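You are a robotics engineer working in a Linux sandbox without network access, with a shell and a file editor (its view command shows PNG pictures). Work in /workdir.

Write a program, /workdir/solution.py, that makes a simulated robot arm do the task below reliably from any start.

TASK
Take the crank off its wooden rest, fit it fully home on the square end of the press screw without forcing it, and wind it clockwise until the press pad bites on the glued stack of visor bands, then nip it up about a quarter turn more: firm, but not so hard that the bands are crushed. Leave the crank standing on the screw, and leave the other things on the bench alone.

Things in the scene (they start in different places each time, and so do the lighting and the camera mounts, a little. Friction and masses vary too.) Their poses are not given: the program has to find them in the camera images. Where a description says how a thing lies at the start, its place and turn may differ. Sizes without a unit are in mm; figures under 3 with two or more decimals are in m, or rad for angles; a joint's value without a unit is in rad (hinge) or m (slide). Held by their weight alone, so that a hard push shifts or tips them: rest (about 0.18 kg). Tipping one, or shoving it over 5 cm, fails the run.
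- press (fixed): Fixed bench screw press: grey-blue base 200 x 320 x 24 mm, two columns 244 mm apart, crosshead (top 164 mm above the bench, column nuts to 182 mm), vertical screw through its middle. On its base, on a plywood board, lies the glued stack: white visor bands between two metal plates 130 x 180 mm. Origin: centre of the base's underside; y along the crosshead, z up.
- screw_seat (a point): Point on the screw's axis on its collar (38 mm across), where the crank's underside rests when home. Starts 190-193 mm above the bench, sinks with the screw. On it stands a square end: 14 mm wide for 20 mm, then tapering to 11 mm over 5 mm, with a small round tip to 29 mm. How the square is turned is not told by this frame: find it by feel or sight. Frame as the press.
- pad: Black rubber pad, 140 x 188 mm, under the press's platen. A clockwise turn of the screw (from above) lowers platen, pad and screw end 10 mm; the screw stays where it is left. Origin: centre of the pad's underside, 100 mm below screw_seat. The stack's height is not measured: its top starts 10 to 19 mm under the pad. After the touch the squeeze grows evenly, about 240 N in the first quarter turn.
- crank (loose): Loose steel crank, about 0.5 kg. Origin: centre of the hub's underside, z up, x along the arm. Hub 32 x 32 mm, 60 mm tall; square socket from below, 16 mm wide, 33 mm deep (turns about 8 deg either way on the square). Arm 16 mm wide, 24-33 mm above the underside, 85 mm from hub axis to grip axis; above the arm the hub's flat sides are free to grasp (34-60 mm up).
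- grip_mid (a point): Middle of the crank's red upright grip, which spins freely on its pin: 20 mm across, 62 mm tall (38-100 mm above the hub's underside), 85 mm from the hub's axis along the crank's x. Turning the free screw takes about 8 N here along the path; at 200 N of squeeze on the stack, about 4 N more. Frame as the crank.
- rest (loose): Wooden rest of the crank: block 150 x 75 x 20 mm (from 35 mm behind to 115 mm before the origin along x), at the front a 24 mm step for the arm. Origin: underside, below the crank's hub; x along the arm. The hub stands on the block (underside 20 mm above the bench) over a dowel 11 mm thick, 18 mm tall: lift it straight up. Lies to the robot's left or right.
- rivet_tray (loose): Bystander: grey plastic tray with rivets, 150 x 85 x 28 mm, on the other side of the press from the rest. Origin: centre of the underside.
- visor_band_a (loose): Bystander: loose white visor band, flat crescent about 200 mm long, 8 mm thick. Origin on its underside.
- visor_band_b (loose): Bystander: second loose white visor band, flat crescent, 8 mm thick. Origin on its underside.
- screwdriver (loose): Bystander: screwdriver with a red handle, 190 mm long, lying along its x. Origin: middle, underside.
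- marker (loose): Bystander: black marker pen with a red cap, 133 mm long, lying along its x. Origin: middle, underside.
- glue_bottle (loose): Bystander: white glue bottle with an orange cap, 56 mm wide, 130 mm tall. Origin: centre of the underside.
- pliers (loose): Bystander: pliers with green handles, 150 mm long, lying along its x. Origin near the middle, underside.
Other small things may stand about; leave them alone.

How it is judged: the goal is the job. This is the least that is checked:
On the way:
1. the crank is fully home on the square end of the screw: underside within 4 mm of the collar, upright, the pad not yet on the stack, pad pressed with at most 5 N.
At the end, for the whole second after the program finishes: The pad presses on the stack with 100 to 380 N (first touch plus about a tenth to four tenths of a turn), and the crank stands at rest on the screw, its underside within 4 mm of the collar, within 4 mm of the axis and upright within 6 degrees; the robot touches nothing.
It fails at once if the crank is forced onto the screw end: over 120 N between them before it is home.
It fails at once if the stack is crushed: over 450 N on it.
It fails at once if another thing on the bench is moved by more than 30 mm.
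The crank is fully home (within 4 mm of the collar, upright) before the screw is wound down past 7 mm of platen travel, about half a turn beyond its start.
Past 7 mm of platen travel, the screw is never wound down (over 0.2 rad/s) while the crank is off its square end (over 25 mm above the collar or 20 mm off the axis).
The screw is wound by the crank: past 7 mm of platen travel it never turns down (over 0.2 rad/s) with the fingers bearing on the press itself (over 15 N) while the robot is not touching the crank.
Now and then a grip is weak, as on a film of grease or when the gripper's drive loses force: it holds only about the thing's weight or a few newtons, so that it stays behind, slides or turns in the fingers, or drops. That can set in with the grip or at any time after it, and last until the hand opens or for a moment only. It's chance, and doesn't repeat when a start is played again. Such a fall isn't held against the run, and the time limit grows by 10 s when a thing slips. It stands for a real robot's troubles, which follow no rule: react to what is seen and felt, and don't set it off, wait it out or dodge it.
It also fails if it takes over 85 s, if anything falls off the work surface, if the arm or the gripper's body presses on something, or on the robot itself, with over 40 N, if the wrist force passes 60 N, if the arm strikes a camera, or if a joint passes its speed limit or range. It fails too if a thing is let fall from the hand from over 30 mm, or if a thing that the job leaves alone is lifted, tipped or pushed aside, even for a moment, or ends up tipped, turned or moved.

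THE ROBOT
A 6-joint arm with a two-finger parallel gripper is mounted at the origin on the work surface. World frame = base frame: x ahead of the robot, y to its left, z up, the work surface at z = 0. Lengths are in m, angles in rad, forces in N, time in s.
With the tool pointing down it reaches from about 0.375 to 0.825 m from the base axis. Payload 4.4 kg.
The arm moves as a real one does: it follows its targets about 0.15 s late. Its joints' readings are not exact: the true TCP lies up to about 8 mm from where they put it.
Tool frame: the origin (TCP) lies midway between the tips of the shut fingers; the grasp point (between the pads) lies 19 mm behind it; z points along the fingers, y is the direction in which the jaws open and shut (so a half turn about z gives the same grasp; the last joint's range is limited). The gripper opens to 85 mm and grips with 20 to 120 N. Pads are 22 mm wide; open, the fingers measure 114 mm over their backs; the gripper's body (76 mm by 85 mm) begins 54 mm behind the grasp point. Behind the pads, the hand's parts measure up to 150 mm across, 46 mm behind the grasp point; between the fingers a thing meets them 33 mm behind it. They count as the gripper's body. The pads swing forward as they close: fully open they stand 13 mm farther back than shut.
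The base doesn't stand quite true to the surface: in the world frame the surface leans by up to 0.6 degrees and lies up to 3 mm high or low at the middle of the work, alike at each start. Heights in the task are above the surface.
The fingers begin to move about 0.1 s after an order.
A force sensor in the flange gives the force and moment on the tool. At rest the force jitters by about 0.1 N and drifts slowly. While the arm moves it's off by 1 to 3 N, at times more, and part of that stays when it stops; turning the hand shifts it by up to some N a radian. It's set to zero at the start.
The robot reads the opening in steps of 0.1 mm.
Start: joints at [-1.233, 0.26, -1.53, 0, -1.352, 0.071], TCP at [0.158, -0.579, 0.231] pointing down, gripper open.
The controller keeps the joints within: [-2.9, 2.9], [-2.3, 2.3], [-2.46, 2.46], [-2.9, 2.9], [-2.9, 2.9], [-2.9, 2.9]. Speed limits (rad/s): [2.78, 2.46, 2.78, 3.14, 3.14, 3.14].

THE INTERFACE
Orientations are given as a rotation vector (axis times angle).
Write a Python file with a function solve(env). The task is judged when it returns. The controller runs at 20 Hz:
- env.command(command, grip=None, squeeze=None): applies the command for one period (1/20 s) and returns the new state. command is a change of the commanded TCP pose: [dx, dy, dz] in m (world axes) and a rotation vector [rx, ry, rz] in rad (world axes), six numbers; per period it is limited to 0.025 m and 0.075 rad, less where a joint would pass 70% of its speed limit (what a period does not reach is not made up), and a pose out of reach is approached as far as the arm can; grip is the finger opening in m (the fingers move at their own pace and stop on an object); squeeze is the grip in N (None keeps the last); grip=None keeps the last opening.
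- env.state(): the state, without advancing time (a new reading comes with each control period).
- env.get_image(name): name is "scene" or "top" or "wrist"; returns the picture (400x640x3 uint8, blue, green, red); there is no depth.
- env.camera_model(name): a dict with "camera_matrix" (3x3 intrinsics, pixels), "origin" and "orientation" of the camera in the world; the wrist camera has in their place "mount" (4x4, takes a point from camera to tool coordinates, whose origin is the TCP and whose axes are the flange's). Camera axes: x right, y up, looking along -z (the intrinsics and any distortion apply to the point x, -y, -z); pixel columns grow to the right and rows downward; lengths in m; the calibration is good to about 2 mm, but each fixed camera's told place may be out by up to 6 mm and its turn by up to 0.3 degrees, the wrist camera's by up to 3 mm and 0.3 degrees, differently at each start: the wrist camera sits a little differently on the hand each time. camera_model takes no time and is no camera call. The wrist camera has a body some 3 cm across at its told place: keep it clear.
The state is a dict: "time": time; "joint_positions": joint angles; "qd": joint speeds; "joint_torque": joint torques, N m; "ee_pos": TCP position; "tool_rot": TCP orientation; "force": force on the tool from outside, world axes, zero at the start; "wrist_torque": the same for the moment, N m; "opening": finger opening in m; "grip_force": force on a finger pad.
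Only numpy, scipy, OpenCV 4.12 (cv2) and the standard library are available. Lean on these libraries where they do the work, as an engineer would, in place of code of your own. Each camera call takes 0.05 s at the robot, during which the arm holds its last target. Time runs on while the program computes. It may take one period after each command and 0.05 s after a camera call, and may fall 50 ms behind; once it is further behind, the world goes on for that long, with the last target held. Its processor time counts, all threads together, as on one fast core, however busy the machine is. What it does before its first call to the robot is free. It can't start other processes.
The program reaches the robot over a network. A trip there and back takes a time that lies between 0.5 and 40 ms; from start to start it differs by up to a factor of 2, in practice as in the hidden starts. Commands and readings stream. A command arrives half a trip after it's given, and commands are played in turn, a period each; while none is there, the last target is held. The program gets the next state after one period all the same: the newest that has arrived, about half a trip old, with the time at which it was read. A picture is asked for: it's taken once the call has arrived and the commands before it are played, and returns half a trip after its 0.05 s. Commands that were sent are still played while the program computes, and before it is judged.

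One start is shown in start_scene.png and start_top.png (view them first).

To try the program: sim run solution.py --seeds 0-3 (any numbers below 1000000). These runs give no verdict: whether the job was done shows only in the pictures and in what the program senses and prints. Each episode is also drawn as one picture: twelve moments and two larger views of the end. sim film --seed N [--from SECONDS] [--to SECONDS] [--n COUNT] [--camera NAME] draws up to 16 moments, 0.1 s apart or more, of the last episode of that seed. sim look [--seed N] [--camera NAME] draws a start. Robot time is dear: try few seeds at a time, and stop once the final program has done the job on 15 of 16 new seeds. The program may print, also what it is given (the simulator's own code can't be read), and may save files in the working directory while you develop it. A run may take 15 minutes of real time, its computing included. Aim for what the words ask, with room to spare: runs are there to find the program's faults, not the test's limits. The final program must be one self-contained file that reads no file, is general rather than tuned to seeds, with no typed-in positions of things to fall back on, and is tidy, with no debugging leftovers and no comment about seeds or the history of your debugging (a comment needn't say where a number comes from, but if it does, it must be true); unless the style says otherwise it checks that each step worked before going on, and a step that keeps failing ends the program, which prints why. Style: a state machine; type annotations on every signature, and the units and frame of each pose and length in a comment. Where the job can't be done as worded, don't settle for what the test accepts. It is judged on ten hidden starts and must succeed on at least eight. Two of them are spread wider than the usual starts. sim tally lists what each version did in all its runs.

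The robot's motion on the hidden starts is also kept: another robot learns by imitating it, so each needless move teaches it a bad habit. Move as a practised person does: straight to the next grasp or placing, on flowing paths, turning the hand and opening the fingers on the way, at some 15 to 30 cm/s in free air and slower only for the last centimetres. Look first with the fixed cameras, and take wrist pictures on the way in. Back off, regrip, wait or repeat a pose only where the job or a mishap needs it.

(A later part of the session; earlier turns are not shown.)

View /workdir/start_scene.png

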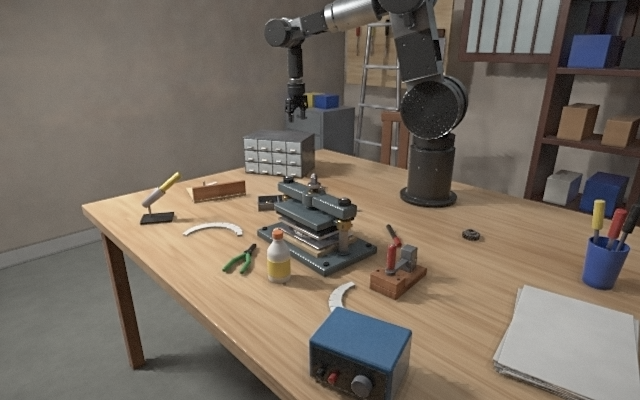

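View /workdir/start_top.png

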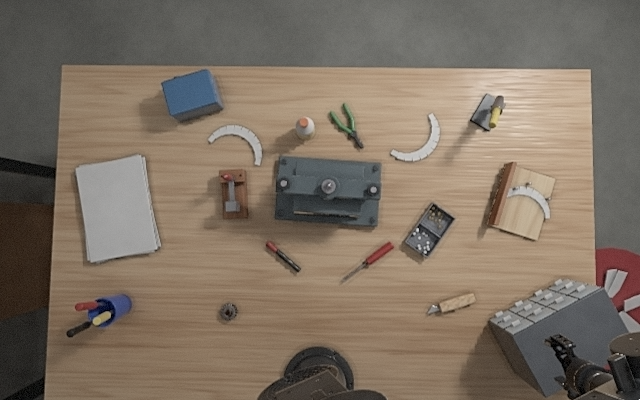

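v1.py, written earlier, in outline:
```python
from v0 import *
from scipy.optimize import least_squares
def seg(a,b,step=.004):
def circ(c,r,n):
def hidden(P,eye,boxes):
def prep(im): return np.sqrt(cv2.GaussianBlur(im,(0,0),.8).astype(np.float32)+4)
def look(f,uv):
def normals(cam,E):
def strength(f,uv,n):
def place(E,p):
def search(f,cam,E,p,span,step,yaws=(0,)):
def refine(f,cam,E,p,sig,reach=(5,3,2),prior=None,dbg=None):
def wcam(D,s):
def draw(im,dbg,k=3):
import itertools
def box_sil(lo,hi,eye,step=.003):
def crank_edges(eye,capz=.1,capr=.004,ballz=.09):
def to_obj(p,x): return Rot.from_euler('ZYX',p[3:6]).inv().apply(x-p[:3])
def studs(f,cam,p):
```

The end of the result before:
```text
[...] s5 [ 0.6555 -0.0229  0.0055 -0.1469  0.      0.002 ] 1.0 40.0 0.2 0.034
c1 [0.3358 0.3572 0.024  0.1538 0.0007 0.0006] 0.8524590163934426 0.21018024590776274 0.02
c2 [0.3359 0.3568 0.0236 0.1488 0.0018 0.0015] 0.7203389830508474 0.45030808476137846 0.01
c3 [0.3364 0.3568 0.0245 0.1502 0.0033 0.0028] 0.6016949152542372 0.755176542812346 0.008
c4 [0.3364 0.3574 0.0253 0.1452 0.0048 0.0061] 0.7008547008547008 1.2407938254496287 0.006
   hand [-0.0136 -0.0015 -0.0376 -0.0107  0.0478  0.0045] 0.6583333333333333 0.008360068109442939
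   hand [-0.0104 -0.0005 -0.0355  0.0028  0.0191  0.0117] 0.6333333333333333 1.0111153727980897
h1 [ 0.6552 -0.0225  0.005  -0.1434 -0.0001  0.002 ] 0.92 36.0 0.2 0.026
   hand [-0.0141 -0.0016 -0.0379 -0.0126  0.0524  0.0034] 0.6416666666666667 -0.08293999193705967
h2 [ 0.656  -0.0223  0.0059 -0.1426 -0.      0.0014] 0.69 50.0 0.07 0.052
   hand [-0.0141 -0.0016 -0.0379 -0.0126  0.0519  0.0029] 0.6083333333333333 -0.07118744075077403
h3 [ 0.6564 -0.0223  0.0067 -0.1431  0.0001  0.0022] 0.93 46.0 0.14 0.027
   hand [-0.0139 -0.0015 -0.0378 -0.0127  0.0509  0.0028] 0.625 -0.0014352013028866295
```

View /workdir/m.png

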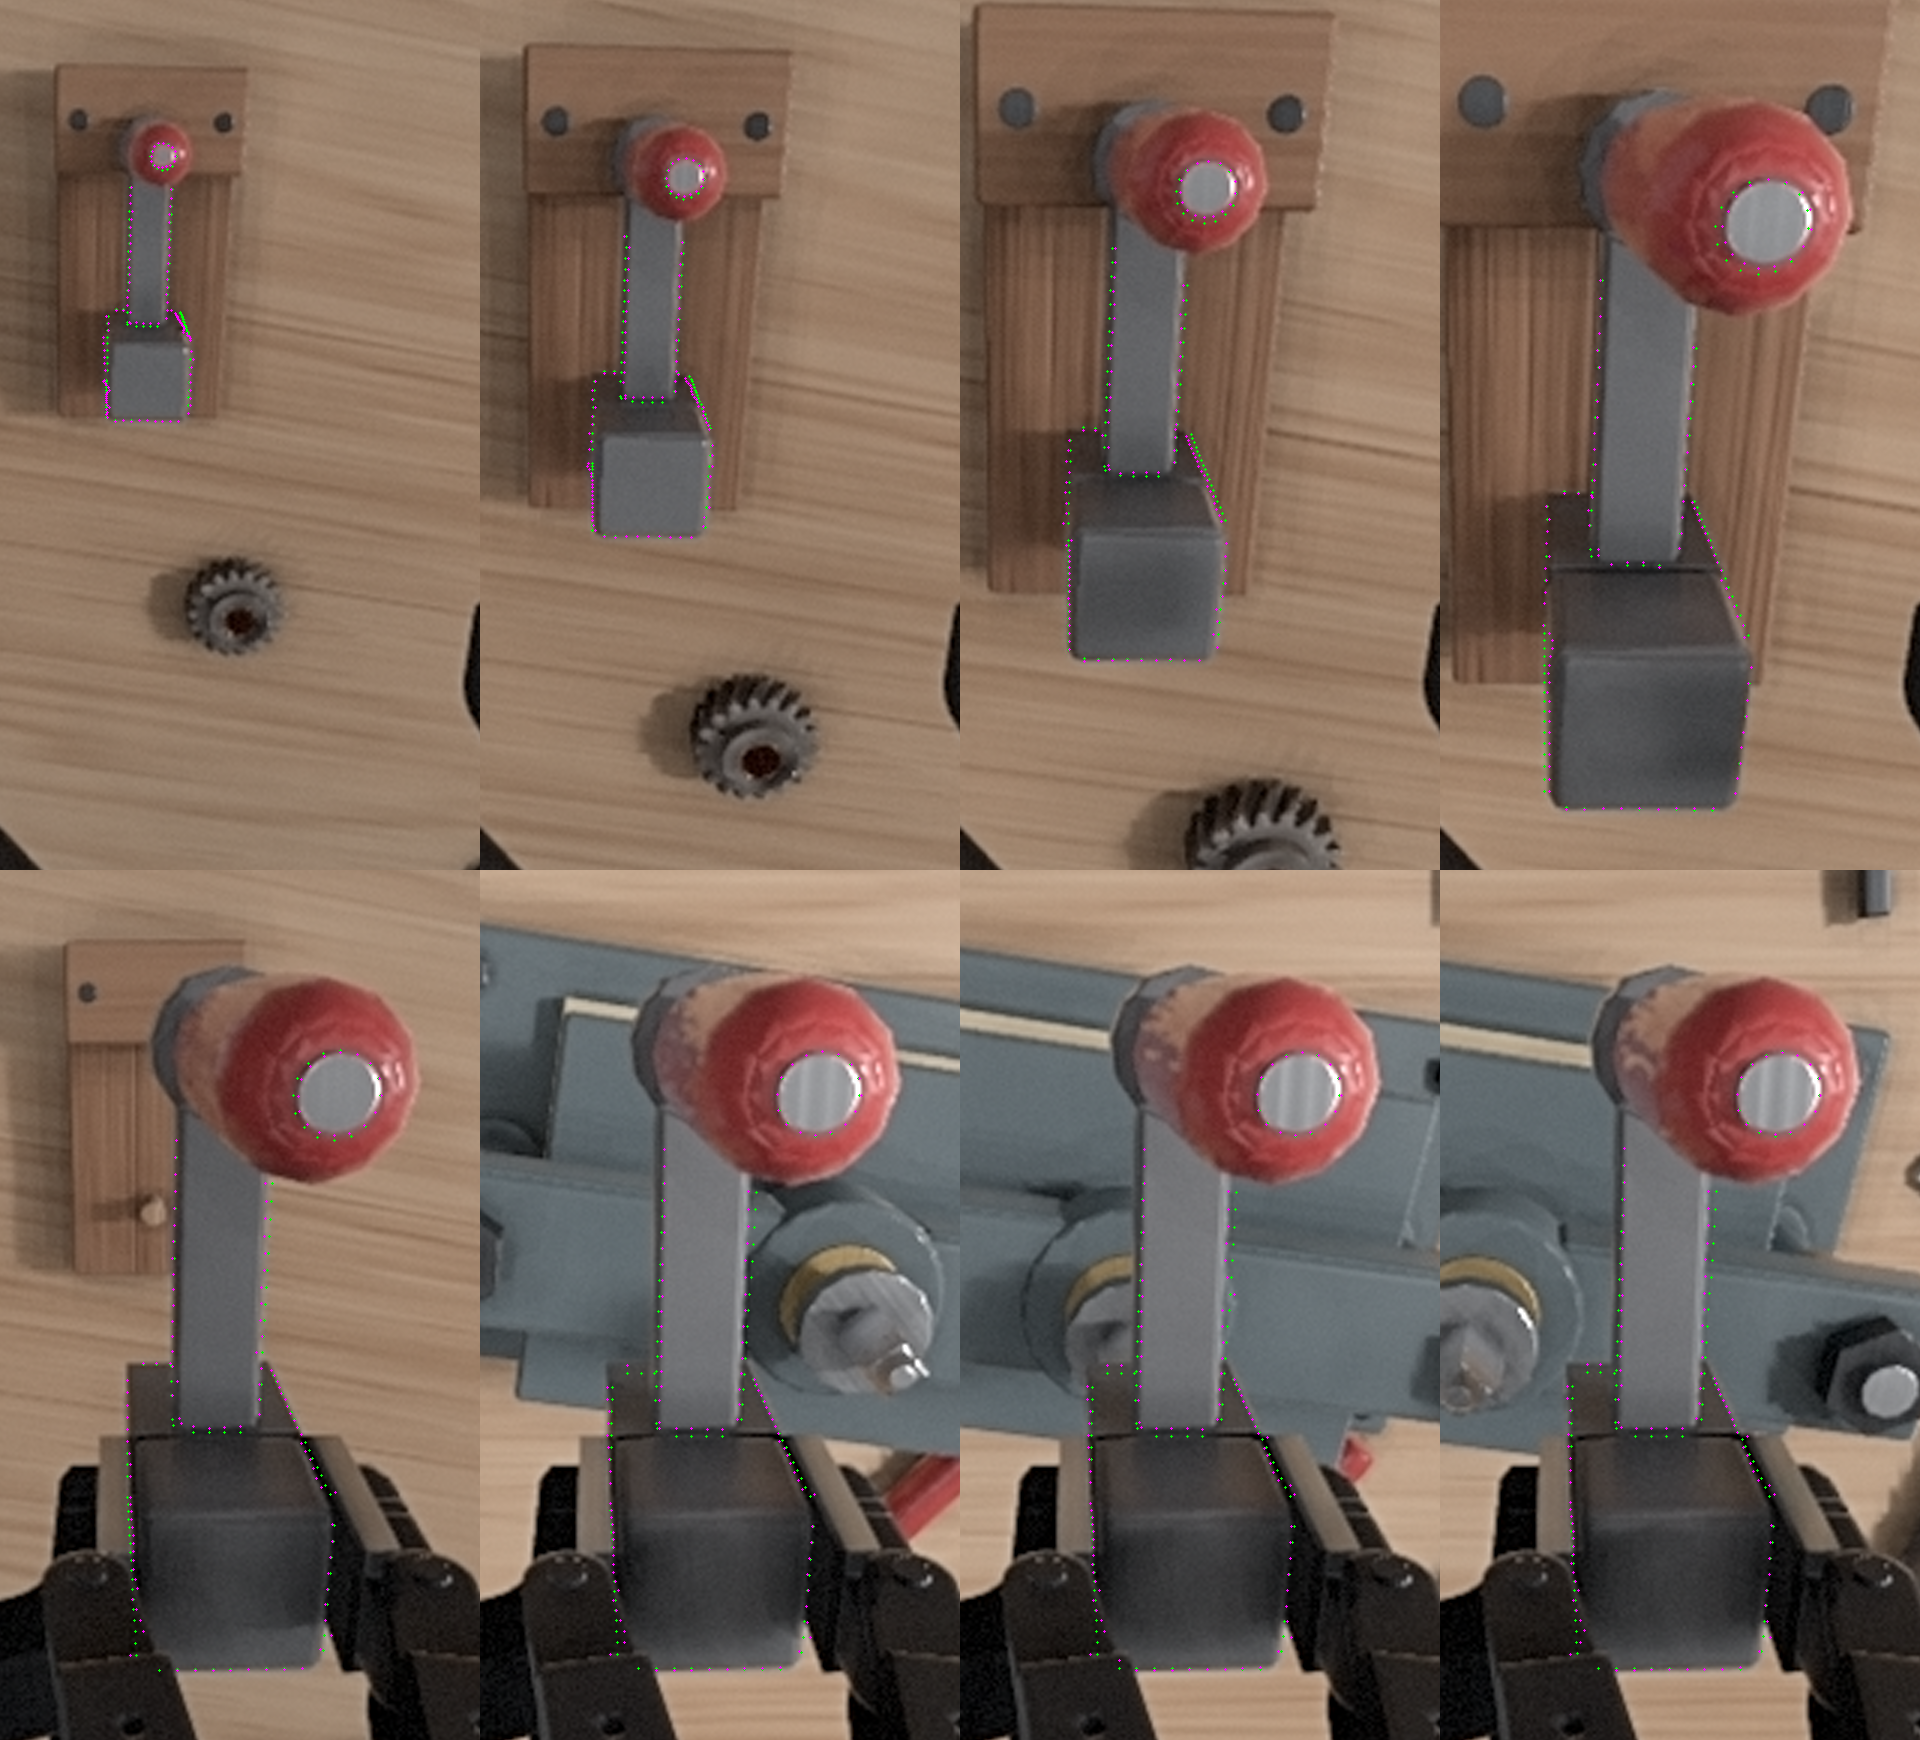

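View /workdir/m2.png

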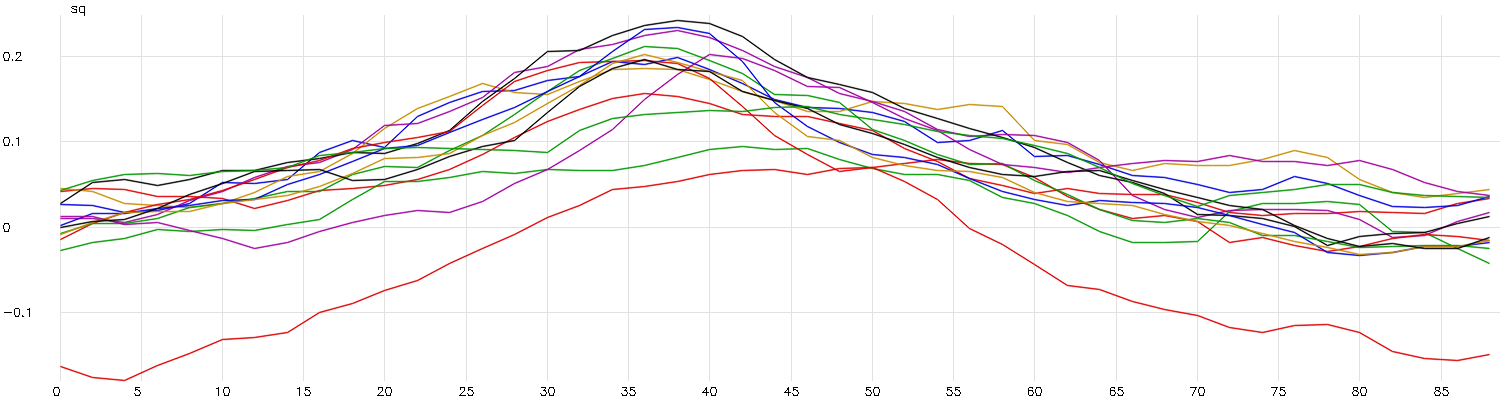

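```bash
cd /workdir; cat > t.py <<'E'
import v1
from v1 import *
import pickle,glob,time
np.set_printoptions(precision=4,suppress=True,linewidth=200)
D=pickle.load(open(sorted(glob.glob('d/p1*'))[-1],'rb'))
V=[(prep(p[1]),wcam(D,p[3])) for p in D['pics'] if p[0] in('c1','c2','c3','c4')]
def model(x,eye):
    hub=([-x[4]*1e-3,-x[4]*1e-3,0],[x[4]*1e-3,x[4]*1e-3,x[5]*1e-3]);arm=([.010,-x[2]*1e-3,.025],[.074,x[2]*1e-3,x[3]*1e-3])
    E=np.vstack([box_sil(*hub,eye),box_sil(*arm,eye)])
    E=E[~hidden(E[:,:3],eye,[(np.add(a,3e-4),np.add(b,-3e-4)) for a,b in(hub,arm,GRIP)])]
    return np.vstack([E,circ([.085,0,x[0]*1e-3],x[1]*1e-3,24)])
def cost(x,v=False):
    c=0
    for f,cam in V:
        q=np.array([.3362,.357,.024,.15,0,0]);dbg={}
        q,ok=refine(f,cam,model(x,to_obj(q,cam.o)),q,np.array([.02,.02,.01,.1,.003,.003]),dbg=dbg)
        c+=np.sum(dbg['w']*np.log1p((dbg['res']/.5)**2))/dbg['w'].sum()
        if v: print(q,ok)
    return c
x0=np.array([101.5,3.6,7.6,32.5,15.8,59.3])
r=minimize(cost,x0,method='Nelder-Mead',options=dict(initial_simplex=np.vstack([x0,x0+np.diag([1,.2,.3,.7,.3,.7])]),maxfev=400));print(r.x,r.fun);cost(r.x,1)
M=np.diag([1,-1,-1,1])@np.array(D['wm']['mount']);cam=Cam(D['wm']['camera_matrix'],M[:3,:3],M[:3,3])
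for p in D['pics']:
    if p[0] in('c5','c6','h1','h2','h3'):
        f=prep(p[1]);q=np.array([-.009,0,-.034,0,0,0]);E=model(r.x,to_obj(q,cam.o));q=search(f,cam,E,q,.008,.001)
        q,ok=refine(f,cam,E,q,np.array([.02,.02,.02,.01,.1,.01]),reach=(8,5,3,2));print('   hand',q,ok)
E
python3 t.py
```

```text
[100.2908   3.6091   7.1565  34.3267  15.4033  59.3666] 1.9240308883929729
[ 0.3364  0.3572  0.0279  0.1583 -0.0002  0.0011] 0.9186991869918699
[ 0.3365  0.357   0.0262  0.1471 -0.0001 -0.0001] 0.8842975206611571
[0.3372 0.3572 0.0267 0.1482 0.0007 0.0014] 0.9
[0.3373 0.3571 0.0266 0.145  0.0012 0.0017] 0.9137931034482759
   hand [-0.009  -0.0008 -0.0337 -0.0013  0.0093  0.0009] 0.8813559322033898
   hand [-0.008  -0.0002 -0.033   0.0106  0.0002  0.0125] 0.8389830508474576
   hand [-0.0096 -0.0009 -0.034  -0.0029  0.0143  0.0002] 0.8813559322033898
   hand [-0.0095 -0.0009 -0.0341 -0.0034  0.0134 -0.0003] 0.8983050847457628
   hand [-0.0095 -0.0008 -0.0341 -0.0031  0.0136  0.0002] 0.8898305084745762
```

```bash
cd /workdir; cat > solution.py <<'E'
"""Fit a loose crank on a bench press's screw and wind the press up firm.

Conventions: lengths in m, angles in rad, forces in N, times in s. A "pose" is the vector
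(x, y, z, yaw, pitch, roll), Euler ZYX, in the world frame unless its comment says otherwise.
The "hand frame" is the tool frame turned half a turn about its x: origin at the TCP, x towards
the wrist camera, y across the jaws, z up when the fingers point down.
"""
from __future__ import annotations

import itertools
from collections import Counter, deque
from dataclasses import dataclass
from enum import Enum, auto
from typing import Any, Callable, Sequence

import cv2
import numpy as np
from scipy.spatial.transform import Rotation

Array = np.ndarray
Box = tuple[Sequence[float], Sequence[float]]  # lowest and highest corner, m

cv2.setNumThreads(1)

# Robot.
PERIOD = 0.05  # s, one control period
LAG = 0.15  # s, of the arm behind its targets
EXPOSURE_LEAD = 0.05  # s, from a picture's exposure to the state that follows it
FLIP = np.diag([1.0, -1.0, -1.0])  # tool axes <-> hand axes
FAST, SLOW = 0.25, 0.10  # m/s, in free air and on the last centimetres
TURN_RATE = 1.1  # rad/s, of the hand

# Press: m, in the press frame.
COLUMN_Y, COLUMN_TOP, COLUMN_RADIUS = 0.122, 0.182, 0.0083
SEAT_Z, COLLAR_RADIUS = 0.1915, 0.0187
TIP_HEIGHT, TAPER_TOP, SQUARE_TOP = 0.029, 0.025, 0.020  # above the collar
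LEAD = 0.010 / (2 * np.pi)  # m/rad, the screw's sink

# Crank: m, in the crank frame. The boxes are its outline as seen, a little inside the bevels.
THROW = 0.085
HUB_FOOT: Box = ((-0.016, -0.016, 0.0), (0.016, 0.016, 0.033))
HUB_HEAD: Box = ((-0.0156, -0.0156, 0.030), (0.0156, 0.0156, 0.0595))
ARM: Box = ((0.010, -0.0075, 0.025), (0.074, 0.0075, 0.0328))
GRIP: Box = ((0.074, -0.011, 0.024), (0.096, 0.011, 0.098))
CAP_Z, CAP_RADIUS = 0.1015, 0.0036  # the bright head of the grip's pin
REST_TOP = 0.020  # m, the hub's underside above the bench when on the rest
HUB_HOLD = np.array([0.002, 0.0, 0.024])  # TCP when holding the hub
GRIP_HOLD = np.array([THROW, 0.0, 0.059])  # TCP when holding the grip

CLOSED_FINGERS: Box = ((-0.02, -0.045, 0.0), (0.012, 0.045, 0.07))  # m, hand frame


# ---------------------------------------------------------------------------------- geometry

def rotation(pose: Array) -> Array:
    """Rotation matrix of a pose."""
    return Rotation.from_euler("ZYX", pose[3:]).as_matrix()


def make_pose(position: Sequence[float], yaw: float = 0.0) -> Array:
    """Upright pose at a position (m) with a yaw (rad)."""
    return np.r_[position, yaw, 0.0, 0.0]


def to_parent(pose: Array, points: Array) -> Array:
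    """Points (m) from the pose's own frame into the frame the pose is given in."""
    return np.asarray(points) @ rotation(pose).T + pose[:3]


def to_local(pose: Array, points: Array) -> Array:
    """Points (m) from the frame the pose is given in into the pose's own frame."""
    return (np.asarray(points) - pose[:3]) @ rotation(pose)


def compose(outer: Array, inner: Array) -> Array:
    """The pose `inner`, given in the frame `outer`, in the frame that `outer` is given in."""
    turn = Rotation.from_matrix(rotation(outer) @ rotation(inner))
    return np.r_[to_parent(outer, inner[:3]), turn.as_euler("ZYX")]


def invert(pose: Array) -> Array:
    """Pose of the parent frame in the pose's own frame."""
    return np.r_[to_local(pose, np.zeros(3)), Rotation.from_matrix(rotation(pose).T).as_euler("ZYX")]


def wrap(angle: float, period: float = 2 * np.pi) -> float:
    """The angle (rad) brought to within half a period of zero."""
    return (angle + period / 2) % period - period / 2


def raised(pose: Array, height: float) -> Array:
    """The pose moved up by a height (m) along world z."""
    return pose + np.array([0.0, 0.0, height, 0.0, 0.0, 0.0])


def grid(span: float, step: float) -> Array:
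    """Square grid (n, n, 3) of level offsets up to +-span (m)."""
    ticks = np.arange(-span, span + step / 2, step)
    return np.stack(np.meshgrid(ticks, ticks, [0.0]), -1)[:, :, 0]


def hidden(points: Array, eye: Array, boxes: Sequence[Box]) -> Array:
    """Which points a box hides from the eye (all in m, in one frame)."""
    rays = eye - points
    rays[np.abs(rays) < 1e-9] = 1e-9
    result = np.zeros(len(points), bool)
    for low, high in boxes:
        a, b = (np.add(low, 3e-4) - points) / rays, (np.add(high, -3e-4) - points) / rays
        result |= np.minimum(a, b).max(1).clip(0) < np.maximum(a, b).min(1).clip(None, 1)
    return result


# An "outline" is an (n, 6) array of edge samples: a point (m) and the edge's direction there.

def segment(start: Sequence[float], end: Sequence[float], count: int) -> Array:
    """Outline of a straight edge between two points (m)."""
    along = np.subtract(end, start)
    points = start + (np.arange(count)[:, None] + 0.5) / count * along
    return np.hstack([points, np.tile(along / np.linalg.norm(along), (count, 1))])


def circle(centre: Sequence[float], radius: float, count: int) -> Array:
    """Outline of a level circle (m)."""
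    angles = np.linspace(0, 2 * np.pi, count, endpoint=False)
    cos, sin, zero = np.cos(angles), np.sin(angles), np.zeros(count)
    return np.c_[centre + radius * np.c_[cos, sin, zero], -sin, cos, zero]


def silhouette(box: Box, eye: Array) -> list[Array]:
    """Outlines of those edges of a box that bound it as seen from the eye (m, the box's frame)."""
    corners = np.array(box)
    facing = np.array([eye < corners[0], eye > corners[1]])
    edges = []
    for k, side_i, side_j in itertools.product(range(3), (0, 1), (0, 1)):
        i, j = (k + 1) % 3, (k + 2) % 3
        if facing[side_i, i] != facing[side_j, j]:
            ends = corners + [[0.002], [-0.002]]
            ends[:, i], ends[:, j] = corners[side_i, i], corners[side_j, j]
            edges.append(segment(ends[0], ends[1], int((ends[1, k] - ends[0, k]) / 0.003) + 1))
    return edges


def placed(outline: Array, pose: Array) -> Array:
    """The outline of a thing that stands at the pose."""
    turn = rotation(pose).T
    return np.hstack([outline[:, :3] @ turn + pose[:3], outline[:, 3:] @ turn])


def crank_outline(eye: Array) -> Array:
    """The crank's edges that show from the eye (m, crank frame)."""
    edges = np.vstack([edge for box in (HUB_FOOT, HUB_HEAD, ARM) for edge in silhouette(box, eye)])
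    edges = edges[~hidden(edges[:, :3], eye, (HUB_FOOT, HUB_HEAD, ARM, GRIP))]
    return np.vstack([edges, circle((THROW, 0, CAP_Z), CAP_RADIUS, 24)])


PRESS_OUTLINE = np.vstack([circle((0, -COLUMN_Y, COLUMN_TOP), COLUMN_RADIUS, 20),  # press frame
                           circle((0, COLUMN_Y, COLUMN_TOP), COLUMN_RADIUS, 20),
                           circle((0, 0, SEAT_Z), COLLAR_RADIUS, 32)])
SQUARE_SIDE = np.vstack([segment((0.007, -0.006, 0), (0.007, 0.006, 0), 8),  # m, from the seat
                         segment((0.007, -0.006, SQUARE_TOP), (0.007, 0.006, SQUARE_TOP), 8),
                         segment((0.0055, -0.005, TAPER_TOP), (0.0055, 0.005, TAPER_TOP), 8),
                         segment((0.007, 0.007, 0.001), (0.007, 0.007, SQUARE_TOP), 9)])
SQUARE_YAWS = np.radians(np.arange(0.0, 90.0, 2.0))  # rad, world: the turns that are tried


# ------------------------------------------------------------------------------------ vision

@dataclass
class View:
    """A picture, and the camera that took it in the frame in which things are to be located."""

    image: Array  # square root of the smoothed BGR picture
    intrinsics: Array  # px
    axes: Array  # the camera's axes as columns
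    eye: Array  # m

    @staticmethod
    def develop(picture: Array) -> Array:
        """Even out a picture's noise and contrast between its dark and bright parts."""
        return cv2.sqrt(cv2.GaussianBlur(picture, (0, 0), 0.8).astype(np.float32) + 4)

    def seen_from(self, frame: Array) -> View:
        """The same view, for locating things in the frame with that pose."""
        return View(self.image, self.intrinsics, rotation(frame).T @ self.axes, to_local(frame, self.eye))

    def project(self, points: Array) -> Array:
        """Pixels of points (m)."""
        local = (points - self.eye) @ self.axes
        return self.intrinsics[:2, 2] + self.intrinsics[0, 0] * local[..., :2] * [-1, 1] / local[..., 2:]

    def on_level(self, pixels: Array, height: float) -> Array:
        """Where the rays of pixels meet the level plane at a height (m)."""
        flat = (pixels - self.intrinsics[:2, 2]) / self.intrinsics[0, 0] * [1, -1]
        rays = np.insert(flat, 2, -1.0, axis=-1) @ self.axes.T
        return self.eye + rays * (height - self.eye[2]) / rays[..., 2:]

    def in_frame(self, pixels: Array) -> Array:
        """Which pixels lie within the picture."""
        return ((pixels > 3) & (pixels < np.array(self.image.shape[1::-1]) - 4)).all(-1)

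    def redness(self) -> Array:
        """Log ratio of red to green against the bench's own: shadows hardly change it."""
        ratio = 2 * cv2.log(self.image[..., 2] / self.image[..., 1])
        return ratio - np.median(ratio[100:300:3, 120:520:3])

    def edge_pixels(self, outline: Array) -> tuple[Array, Array]:
        """Pixels of an outline's samples and the unit normals of the edges there."""
        pixels = self.project(outline[:, :3])
        along = self.project(outline[:, :3] + 1e-3 * outline[:, 3:]) - pixels
        return pixels, along[:, ::-1] * [1, -1] / np.linalg.norm(along, axis=1, keepdims=True)

    def contrast(self, pixels: Array, reach: Array) -> Array:
        """Change of colour from pixels - reach to pixels + reach; hue counts more than brightness."""
        change = sample(self.image, pixels + reach) - sample(self.image, pixels - reach)
        mean = change @ np.full(3, 1 / 3, np.float32)
        return np.sqrt(np.abs(6 * np.einsum("...k,...k", change, change) - 17 * mean ** 2))


def sample(image: Array, pixels: Array) -> Array:
    """The image interpolated at pixels (..., 2)."""
    lookup = pixels.reshape(-1, *pixels.shape[-2:]).astype(np.float32)
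    values = cv2.remap(image, lookup, None, cv2.INTER_LINEAR, borderMode=cv2.BORDER_REPLICATE)
    return values.reshape(pixels.shape[:-1] + image.shape[2:])


def search_edges(view: View, outline: Array, poses: Sequence[Array], shifts: Array) -> Array:
    """The pose, of those given and moved by each shift (m), that lays the outline best on edges."""
    shifts = shifts.reshape(-1, 1, 3)
    scores = []
    for pose in poses:
        edges = placed(outline, pose)
        contrast = view.contrast(view.project(edges[:, :3] + shifts), 1.5 * view.edge_pixels(edges)[1])
        scores.append(contrast.clip(0, 2).mean(1))
    i, j = np.unravel_index(np.argmax(scores), np.shape(scores))
    return poses[i] + make_pose(shifts[j, 0])


def fit_edges(view: View, outline: Array, start: Array, spread: Sequence[float]) -> tuple[Array, float]:
    """Refine a pose, trusted to within `spread` (m, rad), until the outline lies on the picture's edges.

    Returns the pose and the share of the outline that found an edge.
    """
    pose, stiffness, rows = start.copy(), 1 / np.square(spread), np.arange(len(outline))
    for reach in (6, 4, 2.5, 2):  # px
        pixels, normals = view.edge_pixels(placed(outline, pose))
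        steps = np.arange(-reach - 0.5, reach + 0.6, 0.5)
        profile = view.contrast(pixels[:, None] + steps[:, None] * normals[:, None], normals[:, None])
        peak = (profile * np.exp(-0.5 * (steps / reach) ** 2))[:, 1:-1].argmax(1) + 1
        before, top, after = (profile[rows, peak + k] for k in (-1, 0, 1))
        offsets = steps[peak] + 0.25 * np.clip((after - before) / (2 * top - before - after).clip(1e-6), -3, 3)
        weights = np.clip((top - 0.2) / 0.8, 0, 1) * view.in_frame(pixels)
        moved = [view.project(to_parent(pose + 1e-5 * axis, outline[:, :3])) for axis in np.eye(6)]
        slopes = ((np.array(moved) - pixels) * normals).sum(2).T / 1e-5
        change = np.zeros(6)
        for _ in range(4):
            robust = weights / (1 + (4 * (offsets - slopes @ change) / reach) ** 2)
            change = np.linalg.solve(slopes.T @ (slopes * robust[:, None]) + np.diag(stiffness),
                                     slopes.T @ (robust * offsets) + stiffness * (start - pose))
        pose += change
    return pose, float(np.mean((np.abs(offsets - slopes @ change) < 1.2) & (weights > 0.3)))


def spot_press(view: View) -> Array | None:
    """Rough pose of the press from above: its blue-grey base, then its three bright metal ends."""
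    blue = cv2.morphologyEx(np.uint8(view.redness() < -0.13), cv2.MORPH_OPEN, np.ones((5, 5), np.uint8))
    bases = []
    for contour in cv2.findContours(blue, cv2.RETR_EXTERNAL, cv2.CHAIN_APPROX_SIMPLE)[0]:
        centre, size, degrees = cv2.minAreaRect(np.float32(view.on_level(contour[:, 0], 0.024)[:, :2]))
        yaw = wrap(np.radians(degrees + 90 * (size[0] > size[1])), np.pi)
        bases.append((abs(min(size) - 0.2) + abs(max(size) - 0.32), *centre, yaw))
    misfit, x, y, yaw = min(bases, default=(np.inf, 0, 0, 0))
    if misfit > 0.12:
        return None
    brightness = cv2.GaussianBlur(view.image[..., 1], (0, 0), 1.6)
    ends = np.array([[0, -COLUMN_Y, COLUMN_TOP], [0, COLUMN_Y, COLUMN_TOP], [0, 0, SEAT_Z + 0.01]])
    poses = [make_pose((x, y, 0), yaw + turn) for turn in np.radians(np.arange(-6, 7))]
    shifts = grid(0.024, 0.002).reshape(-1, 1, 3)
    scores = [sample(brightness, view.project(to_parent(pose, ends) + shifts)).sum(1) for pose in poses]
    i, j = np.unravel_index(np.argmax(scores), np.shape(scores))
    return poses[i] + make_pose(shifts[j, 0])


def spot_crank(view: View) -> Array | None:
    """Rough pose of the crank on its rest from above: a red spot at the end of steel on brown wood."""
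    redness = view.redness()
    hub = [[x, y, 0.06] for x in (-0.01, 0, 0.01) for y in (-0.01, 0, 0.01)]
    arm = [[x, 0, 0.033] for x in np.arange(0.025, 0.066, 0.005)]
    wood = [[x, y, 0] for x in np.arange(-0.025, 0.07, 0.012) for y in (-0.031, 0.031)]
    bench = [[x, y, 0] for x in np.arange(-0.03, 0.12, 0.02) for y in (-0.052, 0.052)]
    grip = [[THROW, 0, z] for z in (0.055, 0.07, 0.085)]
    # Points (m, crank frame), the redness they should show, the cap on their misfit, their weight.
    parts = ((hub + arm, -0.14, 0.12, 2.0), (wood, 0.10, 0.12, 1.0), (bench, 0.0, 0.12, 1.0), (grip, 0.4, 0.4, 0.3))

    def best_match(pivots: Array, yaws: Array) -> tuple[float, Array]:
        """Misfit and pose of the best crank with its grip over one of the pivots (m)."""
        turns = Rotation.from_euler("z", yaws).inv().as_matrix()
        misfits = 0.0
        for points, expected, cap, weight in parts:
            spots = pivots[:, None, None] + np.subtract(points, (THROW, 0, 0)) @ turns
            shown = sample(redness, view.project(spots)).clip(None, 0.4)
            misfits = misfits + weight * np.abs(shown - expected).clip(0, cap).mean(-1)
        i, j = np.unravel_index(np.argmin(misfits), misfits.shape)
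        return misfits[i, j], make_pose(pivots[i] - THROW * turns[j, 0], wrap(yaws[j]))

    matches = []
    _, _, stats, centres = cv2.connectedComponentsWithStats(np.uint8(redness > 0.25))
    for centre in centres[(stats[:, cv2.CC_STAT_AREA] > 8) & (stats[:, cv2.CC_STAT_AREA] < 200)]:
        pivot = np.r_[view.on_level(centre, 0.095)[:2], REST_TOP]
        yaw = best_match(pivot[None], np.radians(np.arange(0, 360, 6)))[1][3]
        matches.append(best_match(pivot + grid(0.006, 0.002).reshape(-1, 3), yaw + np.radians(np.arange(-8, 9, 2))))
    misfit, pose = min(matches, key=lambda match: match[0], default=(np.inf, None))
    return pose if misfit < 0.21 else None


def locate_crank(view: View, guess: Array, span: float) -> Array | None:
    """Pose of the standing crank in a wrist view, within `span` (m) of a guess."""
    outline = crank_outline(to_local(guess, view.eye))
    poses = [guess + make_pose((0, 0, 0), turn) for turn in (-0.07, 0.0, 0.07)]
    pose = search_edges(view, outline[::2], poses, grid(span, 0.002))
    pose, support = fit_edges(view, outline, pose, (0.02, 0.02, 0.01, 0.1, 0.003, 0.003))
    return pose if support > 0.6 else None


def locate_held_crank(view: View, guess: Array) -> Array | None:
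    """Pose of the crank between the jaws; view, guess and result are in the hand frame."""
    outline = crank_outline(to_local(guess, view.eye))
    spread = (0.02, 0.01, 0.02, 0.01, 0.1, 0.004)
    pose, support = fit_edges(view, outline, guess, spread)
    if support < 0.75:
        poses = [raised(guess, height) for height in (-0.003, 0.0, 0.003)]
        pose, support = fit_edges(view, outline, search_edges(view, outline[::2], poses, grid(0.005, 0.001)), spread)
    return pose if support > 0.65 else None


def press_from_columns(view: View, guess: Array) -> Array:
    """Pose of the press from the two bright column tops, each sought near where a guess has it."""
    distance = np.linalg.norm(grid(0.014, 0.001), axis=2)
    disc = np.float32(distance < COLUMN_RADIUS)
    patch, tops = grid(0.040, 0.001), []
    for centre in to_parent(guess, [[0, -COLUMN_Y, COLUMN_TOP], [0, COLUMN_Y, COLUMN_TOP]]):
        match = cv2.matchTemplate(sample(view.image, view.project(centre + patch))[..., 0], disc, cv2.TM_CCOEFF_NORMED)
        column, row = np.add(cv2.minMaxLoc(match)[3], len(disc) // 2)
        tops.append(centre + patch[row, column])
    right, left = view.eye + (np.array(tops) - view.eye) * 2 * COLUMN_Y / np.linalg.norm(tops[1] - tops[0])
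    return make_pose((right + left) / 2 - (0, 0, COLUMN_TOP), np.arctan2(right[0] - left[0], left[1] - right[1]))


def square_scores(view: View, seat: Array) -> Array:
    """How well each of SQUARE_YAWS explains the edges of the square end on the seat (m, world)."""
    turns = Rotation.from_euler("z", (SQUARE_YAWS[:, None] + np.arange(4) * np.pi / 2).ravel()).inv().as_matrix()
    edges = np.concatenate([SQUARE_SIDE[:, :3] @ turns + seat, SQUARE_SIDE[:, 3:] @ turns], 2)
    x, y, z = (turns @ (view.eye - seat)).T  # m, the eye as seen from each side of the square
    shows = np.repeat(np.c_[x > 0.007, x > -0.3 * z, z > 0, np.maximum(x, y) > 0.007], (8, 8, 8, 9), axis=1)
    pixels, normals = view.edge_pixels(edges.reshape(-1, 6))
    across, along = view.contrast(pixels, 0.8 * normals), view.contrast(pixels, normals[:, ::-1] * [0.8, -0.8])
    sharpness = ((across - along) / (across + along + 0.3)).reshape(len(SQUARE_YAWS), -1)
    return np.average(sharpness, axis=1, weights=shows.reshape(sharpness.shape))


# ------------------------------------------------------------------------------------ motion

Leg = tuple[Array, float]  # hand pose to head for, and the speed on the way there in m/s


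class Arm:
    """Streams smooth hand motion along routes of poses, and takes pictures on the way."""

    BLEND = np.hanning(10)[1:-1] / np.hanning(10).sum()  # rounds off a route's starts, corners and stops

    def __init__(self, env: Any) -> None:
        self.env = env
        self.state = env.state()
        self.sent = self.pose  # the controller's target
        self.trim = np.zeros(3)  # m, world: added to targets to make up for the joints' friction
        self.opening, self.squeeze = 0.085, 20.0  # m and N, as ordered
        self.force_zero = np.zeros(3)  # N, world
        self.forces = deque([np.zeros(3)], maxlen=6)  # N, world: the latest raw readings
        self.route: list[Leg] = []
        self.leads = deque([self.pose] * len(self.BLEND), maxlen=len(self.BLEND))  # unblended targets
        self.targets = deque([self.pose] * 4, maxlen=4)  # the latest blended targets

    @property
    def pose(self) -> Array:
        """The hand's measured pose."""
        turn = Rotation.from_matrix(Rotation.from_rotvec(self.state["tool_rot"]).as_matrix() @ FLIP)
        return np.r_[self.state["ee_pos"], turn.as_euler("ZYX")]

    @property
    def force(self) -> Array:
        """Force on the hand (N, world) since the last tare."""
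        return self.state["force"] - self.force_zero

    @property
    def moving(self) -> bool:
        """Whether some of the route has yet to be sent."""
        return bool(self.route) or not np.allclose(self.leads[0], self.leads[-1], atol=1e-6)

    def tare(self) -> None:
        """Take the latest force readings as zero."""
        self.force_zero = np.mean(self.forces, axis=0)

    def send(self, target: Array) -> None:
        """Command a hand pose for one period."""
        self.targets.append(target)
        shift = target[:3] + self.trim - self.sent[:3]
        turn = target[3:] - self.sent[3:]
        share = 1 / max(1.0, np.linalg.norm(shift) / 0.0245, np.linalg.norm(turn) / 0.072)
        reached = self.sent + share * np.r_[shift, turn]
        spin = Rotation.from_matrix(rotation(reached) @ rotation(self.sent).T).as_rotvec()
        self.state = self.env.command(np.r_[share * shift, spin], grip=self.opening, squeeze=self.squeeze)
        self.sent = reached
        self.forces.append(self.state["force"])

    def steer(self, target: Array) -> None:
        """Command a hand pose directly, dropping any route."""
        self.route = []
        self.leads.extend([target] * len(self.BLEND))
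        self.send(target)

    def plan(self, *legs: Leg) -> None:
        """Replace the rest of the route; the motion flows on into the new one."""
        self.route = list(legs)

    def _next_target(self) -> Array:
        """Move one period along the route and return the blended pose."""
        lead, time_left = self.leads[-1], PERIOD
        while self.route and time_left > 0:
            goal, speed = self.route[0]
            gap = goal - lead
            needed = max(np.linalg.norm(gap[:3]) / speed, np.linalg.norm(gap[3:]) / TURN_RATE, 1e-9)
            lead = lead + gap * min(1.0, time_left / needed)
            time_left -= needed
            if time_left >= 0:
                self.route.pop(0)
        self.leads.append(lead)
        return self.BLEND @ np.array(self.leads)

    def advance(self) -> None:
        """Follow the route for one period, trimming out the tracking error when slow."""
        speed = np.linalg.norm(self.targets[-1][:3] - self.targets[0][:3]) / LAG
        if speed < 0.06:
            self.trim = np.clip(self.trim + 0.12 * (self.targets[0] - self.pose)[:3], -0.004, 0.004)
        self.send(self._next_target())

    def look(self, camera: str = "wrist") -> tuple[View, Array]:
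        """A view in the world frame, and the hand's pose at its exposure."""
        if self.moving:  # the target is held during a picture: run one period ahead to keep the pace
            self._next_target()
            self.send(self._next_target())
        time_before, pose_before = self.state["time"], self.pose
        picture, model = self.env.get_image(camera), self.env.camera_model(camera)
        self.state = self.env.state()
        share = np.clip(1 - EXPOSURE_LEAD / max(self.state["time"] - time_before, 1e-3), 0, 1)
        hand = pose_before + share * (self.pose - pose_before)
        if "mount" in model:
            mount = FLIP @ np.asarray(model["mount"])[:3]
            axes, eye = rotation(hand) @ mount[:, :3], to_parent(hand, mount[:, 3])
        else:
            axes, eye = Rotation.from_rotvec(model["orientation"]).as_matrix(), np.asarray(model["origin"])
        return View(View.develop(picture), np.asarray(model["camera_matrix"]), axes, eye), hand


# ----------------------------------------------------------------------------------- the job

class State(Enum):
    SURVEY = auto()
    REACH_HUB = auto()
    LIFT = auto()
    CARRY = auto()
    FIT = auto()
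    TAKE_GRIP = auto()
    WIND = auto()
    RETREAT = auto()
    DONE = auto()


class JobFailed(Exception):
    """The job cannot go on; the message says why."""


class Job:
    """The state machine: each state's method does its step, checks it and names the next state."""

    def __init__(self, env: Any) -> None:
        self.arm = Arm(env)
        self.press = np.zeros(6)  # pose of the press
        self.crank = np.zeros(6)  # pose of the crank while it is not in the hand
        self.held = np.zeros(6)  # pose of the crank in the hand frame
        self.square = np.zeros(len(SQUARE_YAWS))  # summed evidence for each of SQUARE_YAWS
        self.square_views = 0

    def run(self) -> None:
        """Step through the states until the job is done."""
        steps: dict[State, Callable[[], State]] = {
            State.SURVEY: self.survey, State.REACH_HUB: self.reach_hub, State.LIFT: self.lift,
            State.CARRY: self.carry, State.FIT: self.fit, State.TAKE_GRIP: self.take_grip,
            State.WIND: self.wind, State.RETREAT: self.retreat}
        state, visits = State.SURVEY, Counter()
        while state is not State.DONE:
            visits[state] += 1
            if visits[state] > 4:
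                raise JobFailed(f"{state.name} keeps failing")
            print(f"{self.arm.state['time']:5.1f} s  {state.name}")
            state = steps[state]()

    def survey(self) -> State:
        view, _ = self.arm.look("top")
        press, crank = spot_press(view), spot_crank(view)
        if press is None or crank is None:
            return State.SURVEY
        self.press, self.crank = press, crank
        return State.REACH_HUB

    def reach_hub(self) -> State:
        arm = self.arm
        hold = compose(self.crank, make_pose(HUB_HOLD))
        start = arm.pose
        radii = np.linalg.norm([start[:2], hold[:2]], axis=1)
        bearings = np.arctan2([start[1], hold[1]], [start[0], hold[0]])
        length = np.hypot(np.diff(radii)[0], radii.mean() * np.diff(bearings)[0])
        legs = []
        for share in np.linspace(0, max(0.0, 1 - 0.08 / length), 12)[1:]:
            radius, bearing = (np.interp(share, (0, 1), ends) for ends in (radii, bearings))
            height = np.interp(share * length, (0, 0.15), (start[2], 0.265 if hold[1] > self.press[1] else 0.235))
            legs.append((make_pose((radius * np.cos(bearing), radius * np.sin(bearing), height), start[3] + min(1, share * 1.1) * (hold[3] - start[3])), FAST))
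        arm.plan(*legs, (raised(hold, 0.14), FAST), (raised(hold, 0.07), 0.15))
        arm.opening = 0.06
        for height, span in ((0.16, 0.02), (0.10, 0.004)):
            while arm.pose[2] > hold[2] + height:
                arm.advance()
            found = locate_crank(arm.look()[0], self.crank, span)
            print('crank', found)
            if found is not None:
                self.crank = found
                hold = make_pose(to_parent(found, HUB_HOLD), found[3])
                arm.plan((raised(hold, 0.07), 0.15), (raised(hold, 0.03), SLOW), (hold, 0.07)) if height > .12 else arm.plan((raised(hold, 0.03), SLOW), (hold, 0.07))
        while arm.moving:
            if arm.pose[2] < hold[2] + 0.025:
                arm.opening = 0.042
            arm.advance()
        arm.tare()
        self.close_on(0.032)
        return State.LIFT

    def close_on(self, width: float) -> bool:
        arm = self.arm
        arm.opening, arm.squeeze = 0.0, 20.0
        for _ in range(25):
            arm.advance()
            if arm.state["grip_force"] > 12:
                break
        return abs(arm.state["opening"] - width) < 0.004

    def hand_for(self, crank: Array) -> Array:
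        """Hand pose that puts the held crank at a pose."""
        return compose(crank, invert(self.held))

    def lift(self) -> State:
        arm = self.arm
        start = arm.targets[-1]
        self.held = compose(invert(arm.pose), self.crank)
        arm.plan((raised(start, 0.02), 0.08), (raised(start, 0.11), 0.2))
        while arm.pose[2] < start[2] + 0.025:
            arm.squeeze = min(70.0, arm.squeeze + 8)
            arm.advance()
        view, hand = arm.look()
        held = locate_held_crank(view.seen_from(hand), self.held)
        print('held', self.held, held)
        if held is None:
            raise JobFailed('lift')
        self.held = held
        return State.CARRY

    def sight_press(self) -> bool:
        arm = self.arm
        view, hand = arm.look()
        held = locate_held_crank(view.seen_from(hand), self.held)
        if held is None:
            raise JobFailed('slip')
        self.held = held
        arm.advance()
        crank = compose(hand, self.held)

        def blocked(points: Array) -> Array:
            return (hidden(to_local(crank, points), to_local(crank, view.eye), (HUB_FOOT, HUB_HEAD, ARM, GRIP))
                    | hidden(to_local(hand, points), to_local(hand, view.eye), (CLOSED_FINGERS,)))

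        for start in (press_from_columns(view, self.press), self.press):
            outline = PRESS_OUTLINE[~blocked(to_parent(start, PRESS_OUTLINE[:, :3]))]
            pose, support = fit_edges(view, outline, start, (0.02, 0.02, 0.003, 0.02, 0.002, 0.002))
            if support > 0.7:
                break
        else:
            print('no press', support)
            return False
        self.press = pose
        seat = to_parent(pose, (0, 0, SEAT_Z))
        if not blocked(np.vstack([circle(seat + (0, 0, z), 0.011, 8)[:, :3] for z in (0, TAPER_TOP)])).any():
            scores = square_scores(view, seat)
            self.square += scores
            self.square_views += 1
            print('   square', np.degrees(SQUARE_YAWS[scores.argmax()]), round(scores.max() - np.median(scores), 2))
        print('press', seat, pose[3:], round(support, 2), len(outline), 'held', held, 'hand', hand[:4])
        return True

    def home(self) -> Array:
        """Pose of the crank when home on the screw."""
        yaw = self.press[3] + wrap(SQUARE_YAWS[self.square.argmax()] - self.press[3], np.pi / 2)
        return make_pose(to_parent(self.press, (0, 0, SEAT_Z)), yaw)

    def carry(self) -> State:
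        arm = self.arm
        seat = to_parent(self.press, (0, 0, SEAT_Z))
        away = np.r_[self.crank[:2] - seat[:2], 0.0]
        distance = np.linalg.norm(away)
        yaw = self.press[3] + np.clip(self.crank[3] - self.press[3], -0.25, 0.25)

        def over(reach: float, height: float) -> Array:
            return self.hand_for(make_pose(seat + away * min(1.0, reach / distance) + (0, 0, height), yaw))

        arm.plan(*arm.route, (over(0.23, 0.03), FAST), (over(0.11, 0.05), FAST), (over(0.045, 0.045), SLOW))
        for reach in (0.13, 0.10, 0.075, 0.055):
            while np.linalg.norm(compose(arm.pose, self.held)[:2] - seat[:2]) > reach and arm.moving:
                arm.advance()
            self.sight_press()
            if self.square_views >= 2:
                arm.plan((self.hand_for(raised(self.home(), 0.042)), SLOW))
        while arm.moving:
            arm.advance()
        self.sight_press()
        return State.FIT

    def fit(self) -> State:
        arm = self.arm
        home = self.hand_for(self.home())
        print('home', home, np.degrees(home[3]))
        arm.plan((raised(home, 0.034), 0.04), (raised(home, 0.018), 0.02), (raised(home, 0.005), 0.03), (raised(home, -0.006), 0.012))
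        while arm.pose[2] > home[2] + 0.034:
            arm.advance()
        arm.tare()
        while arm.moving and arm.force[2] < 6:
            arm.advance()
        print('stopped', arm.pose - home, arm.force)
        stop = arm.targets[-1].copy()
        stop[2] = arm.pose[2]
        arm.steer(stop)
        if arm.pose[2] - home[2] > 0.005:
            raise JobFailed('blocked')
        self.crank = compose(arm.pose, self.held * [1, 0, 1, 1, 1, 1])
        return State.TAKE_GRIP

    def take_grip(self) -> State:
        arm = self.arm
        arm.opening, arm.squeeze = 0.05, 20.0
        while arm.state["opening"] < 0.038:
            arm.advance()
        hold = make_pose(to_parent(self.crank, GRIP_HOLD), self.crank[3])
        arm.plan((make_pose(to_parent(self.crank, GRIP_HOLD * [0.35, 0, 1]), hold[3]), 0.15), (hold, 0.15))
        while arm.moving:
            if np.linalg.norm(arm.pose[:3] - hold[:3]) < 0.045:
                arm.opening = 0.034
            arm.advance()
        arm.tare()
        print(self.close_on(0.02), arm.state["opening"])
        return State.WIND

    def wind(self) -> State:
        arm = self.arm
        centre = self.crank[:3] + (0, 0, GRIP_HOLD[2])
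        yaw = arm.targets[-1][3]
        lead, turned, give = 0.0, 0.0, np.zeros(2)
        angles, pushes = [], []
        rate = 0.0
        while turned < 2.2 * 2 * np.pi:
            arm.squeeze = min(60.0, arm.squeeze + 8)
            rate = min(1.5, rate + 0.15)
            lead += rate * PERIOD
            radial = np.array([np.cos(self.crank[3] - lead), np.sin(self.crank[3] - lead), 0])
            arm.steer(make_pose(centre + (THROW + give[0]) * radial + (0, 0, give[1] - LEAD * turned), yaw))
            offset = arm.pose[:2] - centre[:2]
            bearing = np.arctan2(offset[1], offset[0])
            turned += wrap(self.crank[3] - bearing - turned)
            local = arm.force @ rotation(make_pose((0, 0, 0), bearing))
            give = np.clip(give + 4e-5 * local[[0, 2]], -0.01, 0.01)
            angles.append(turned); pushes.append(local[1])
            if np.linalg.norm(arm.force) > 40: print('force'); break
            if turned > 6:
                base = np.median([p for a, p in zip(angles, pushes) if 1 < a < 6])
                if np.mean(pushes[-5:]) > base + 4.5: print('bite', turned, base); break
        self.centre = centre
        print('centre', centre)
        return State.RETREAT

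    def retreat(self) -> State:
        arm = self.arm
        for _ in range(6): arm.advance()
        arm.opening, arm.squeeze = 0.05, 20.0
        while arm.state["opening"] < 0.03:
            arm.advance()
        arm.plan((raised(arm.targets[-1], 0.08), 0.15))
        while arm.moving:
            arm.advance()
        return State.DONE


def solve(env: Any) -> None:
    """Do the job, or print why it cannot be done."""
    try:
        Job(env).run()
    except JobFailed as reason:
        print(f"Stopped: {reason}")
E
cat > harness.py <<'E'

# ---- dev harness
import pickle as _pk, time as _tm, traceback as _tb
np.set_printoptions(precision=4,suppress=True,linewidth=220)
_solve=solve
class _Env:
    def __init__(s,e): s.e=e; s.log=[]; s.pics=[]; s.job=None
    def state(s): return s.e.state()
    def camera_model(s,n): return s.e.camera_model(n)
    def command(s,c,grip=None,squeeze=None):
        r=s.e.command(c,grip=grip,squeeze=squeeze); a=s.job.arm
        s.log.append(dict(r,target=a.targets[-1].copy(),trim=a.trim.copy(),zero=a.force_zero.copy(),grip=grip,squeeze=squeeze,cmd=np.array(c))); return r
    def get_image(s,n):
        a=s.e.state(); im=s.e.get_image(n); s.pics.append((n,im,a,s.e.state(),s.e.camera_model(n),s.job.press.copy(),s.job.crank.copy(),s.job.held.copy())); return im
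def solve(env):
    e=_Env(env); j=Job(e); e.job=j
    try:
        if 'HOOK' in globals(): HOOK(j,e)
        j.run()
    except JobFailed as r: print('Stopped:',r)
    except Exception: print(_tb.format_exc())
    try: e.get_image('wrist')
    except Exception: pass
    fn=f'd/r_{_tm.time_ns()%10**13//10**6}.pkl'; print('LOG',fn)
    _pk.dump(dict(log=e.log,pics=e.pics,job={k:v for k,v in vars(j).items() if isinstance(v,(np.ndarray,float,int,list))}),open(fn,'wb'))
E
cat > go.sh <<'E'
#!/bin/bash
cat solution.py $2 harness.py > dev.py; sim run dev.py --seeds $1
E
chmod +x go.sh; ./go.sh 0
```

```text
seed 0: ran (26.45 s)
  peaks (forces smoothed over 0.04 s; joint_speed as a share of its limit): {'wrist_N': 38.8, 'joint_speed': 0.33}
  printed:
      0.0 s  SURVEY
      0.1 s  REACH_HUB
    crank [ 0.3368  0.357   0.0255  0.1507  0.0006 -0.0001]
    crank [ 0.3365  0.3569  0.0255  0.1504  0.0018 -0.0005]
      6.8 s  LIFT
    held [-0.0024  0.0004 -0.024   0.      0.0028  0.0001] [-0.0029 -0.0005 -0.0238 -0.0032  0.017   0.0027]
      7.5 s  CARRY
       square 38.0 0.17
    press [ 0.6551 -0.0236  0.1957] [-0.1459  0.      0.0012] 0.9 72 held [-0.0028 -0.0005 -0.0246 -0.0032  0.016   0.0046] hand [0.5895 0.0639 0.266  0.1075]
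    press [ 0.6555 -0.0234  0.1963] [-0.1447  0.      0.001 ] 0.95 66 held [-0.0031 -0.0006 -0.0248 -0.0041  0.0195  0.0044] hand [0.6042 0.0465 0.2653 0.1073]
       square 40.0 0.19
    press [ 0.6556 -0.0234  0.1965] [-0.1446 -0.      0.0013] 0.97 72 held [-0.0035 -0.0006 -0.025  -0.0065  0.0233  0.0046] hand [0.6218 0.0252 0.2633 0.1103]
       square 40.0 0.19
    press [ 0.6554 -0.0226  0.1968] [-0.1441 -0.      0.0009] 0.97 66 held [-0.0035 -0.0005 -0.0249 -0.0062  0.0229  0.0048] hand [0.632  0.0136 0.2611 0.1069]
    press [ 0.6563 -0.0215  0.198 ] [-0.1413 -0.0001  0.0006] 0.98 52 held [-0.0018 -0.0002 -0.0238  0.0007  0.0064  0.0062] hand [ 0.6579 -0.0238  0.2631 -0.8278]
     11.5 s  FIT
    home [ 0.6576 -0.0225  0.2218 -0.8734 -0.0064 -0.0062] -50.0401353331942
    stopped [-0.0004  0.0012  0.004  -0.001  -0.0014 -0.0004] [ -4.4751 -18.4387   6.1037]
     13.4 s  TAKE_GRIP
    True 0.018997
     14.9 s  WIND
    bite 12.510294362262394 9.431250627011803
    centre [ 0.6561 -0.0202  0.2602]
     23.6 s  RETREAT
    LOG d/r_7676722.pkl
seed 0 drawn, picture: /workdir/pics/film_4_0.png
1 run
```

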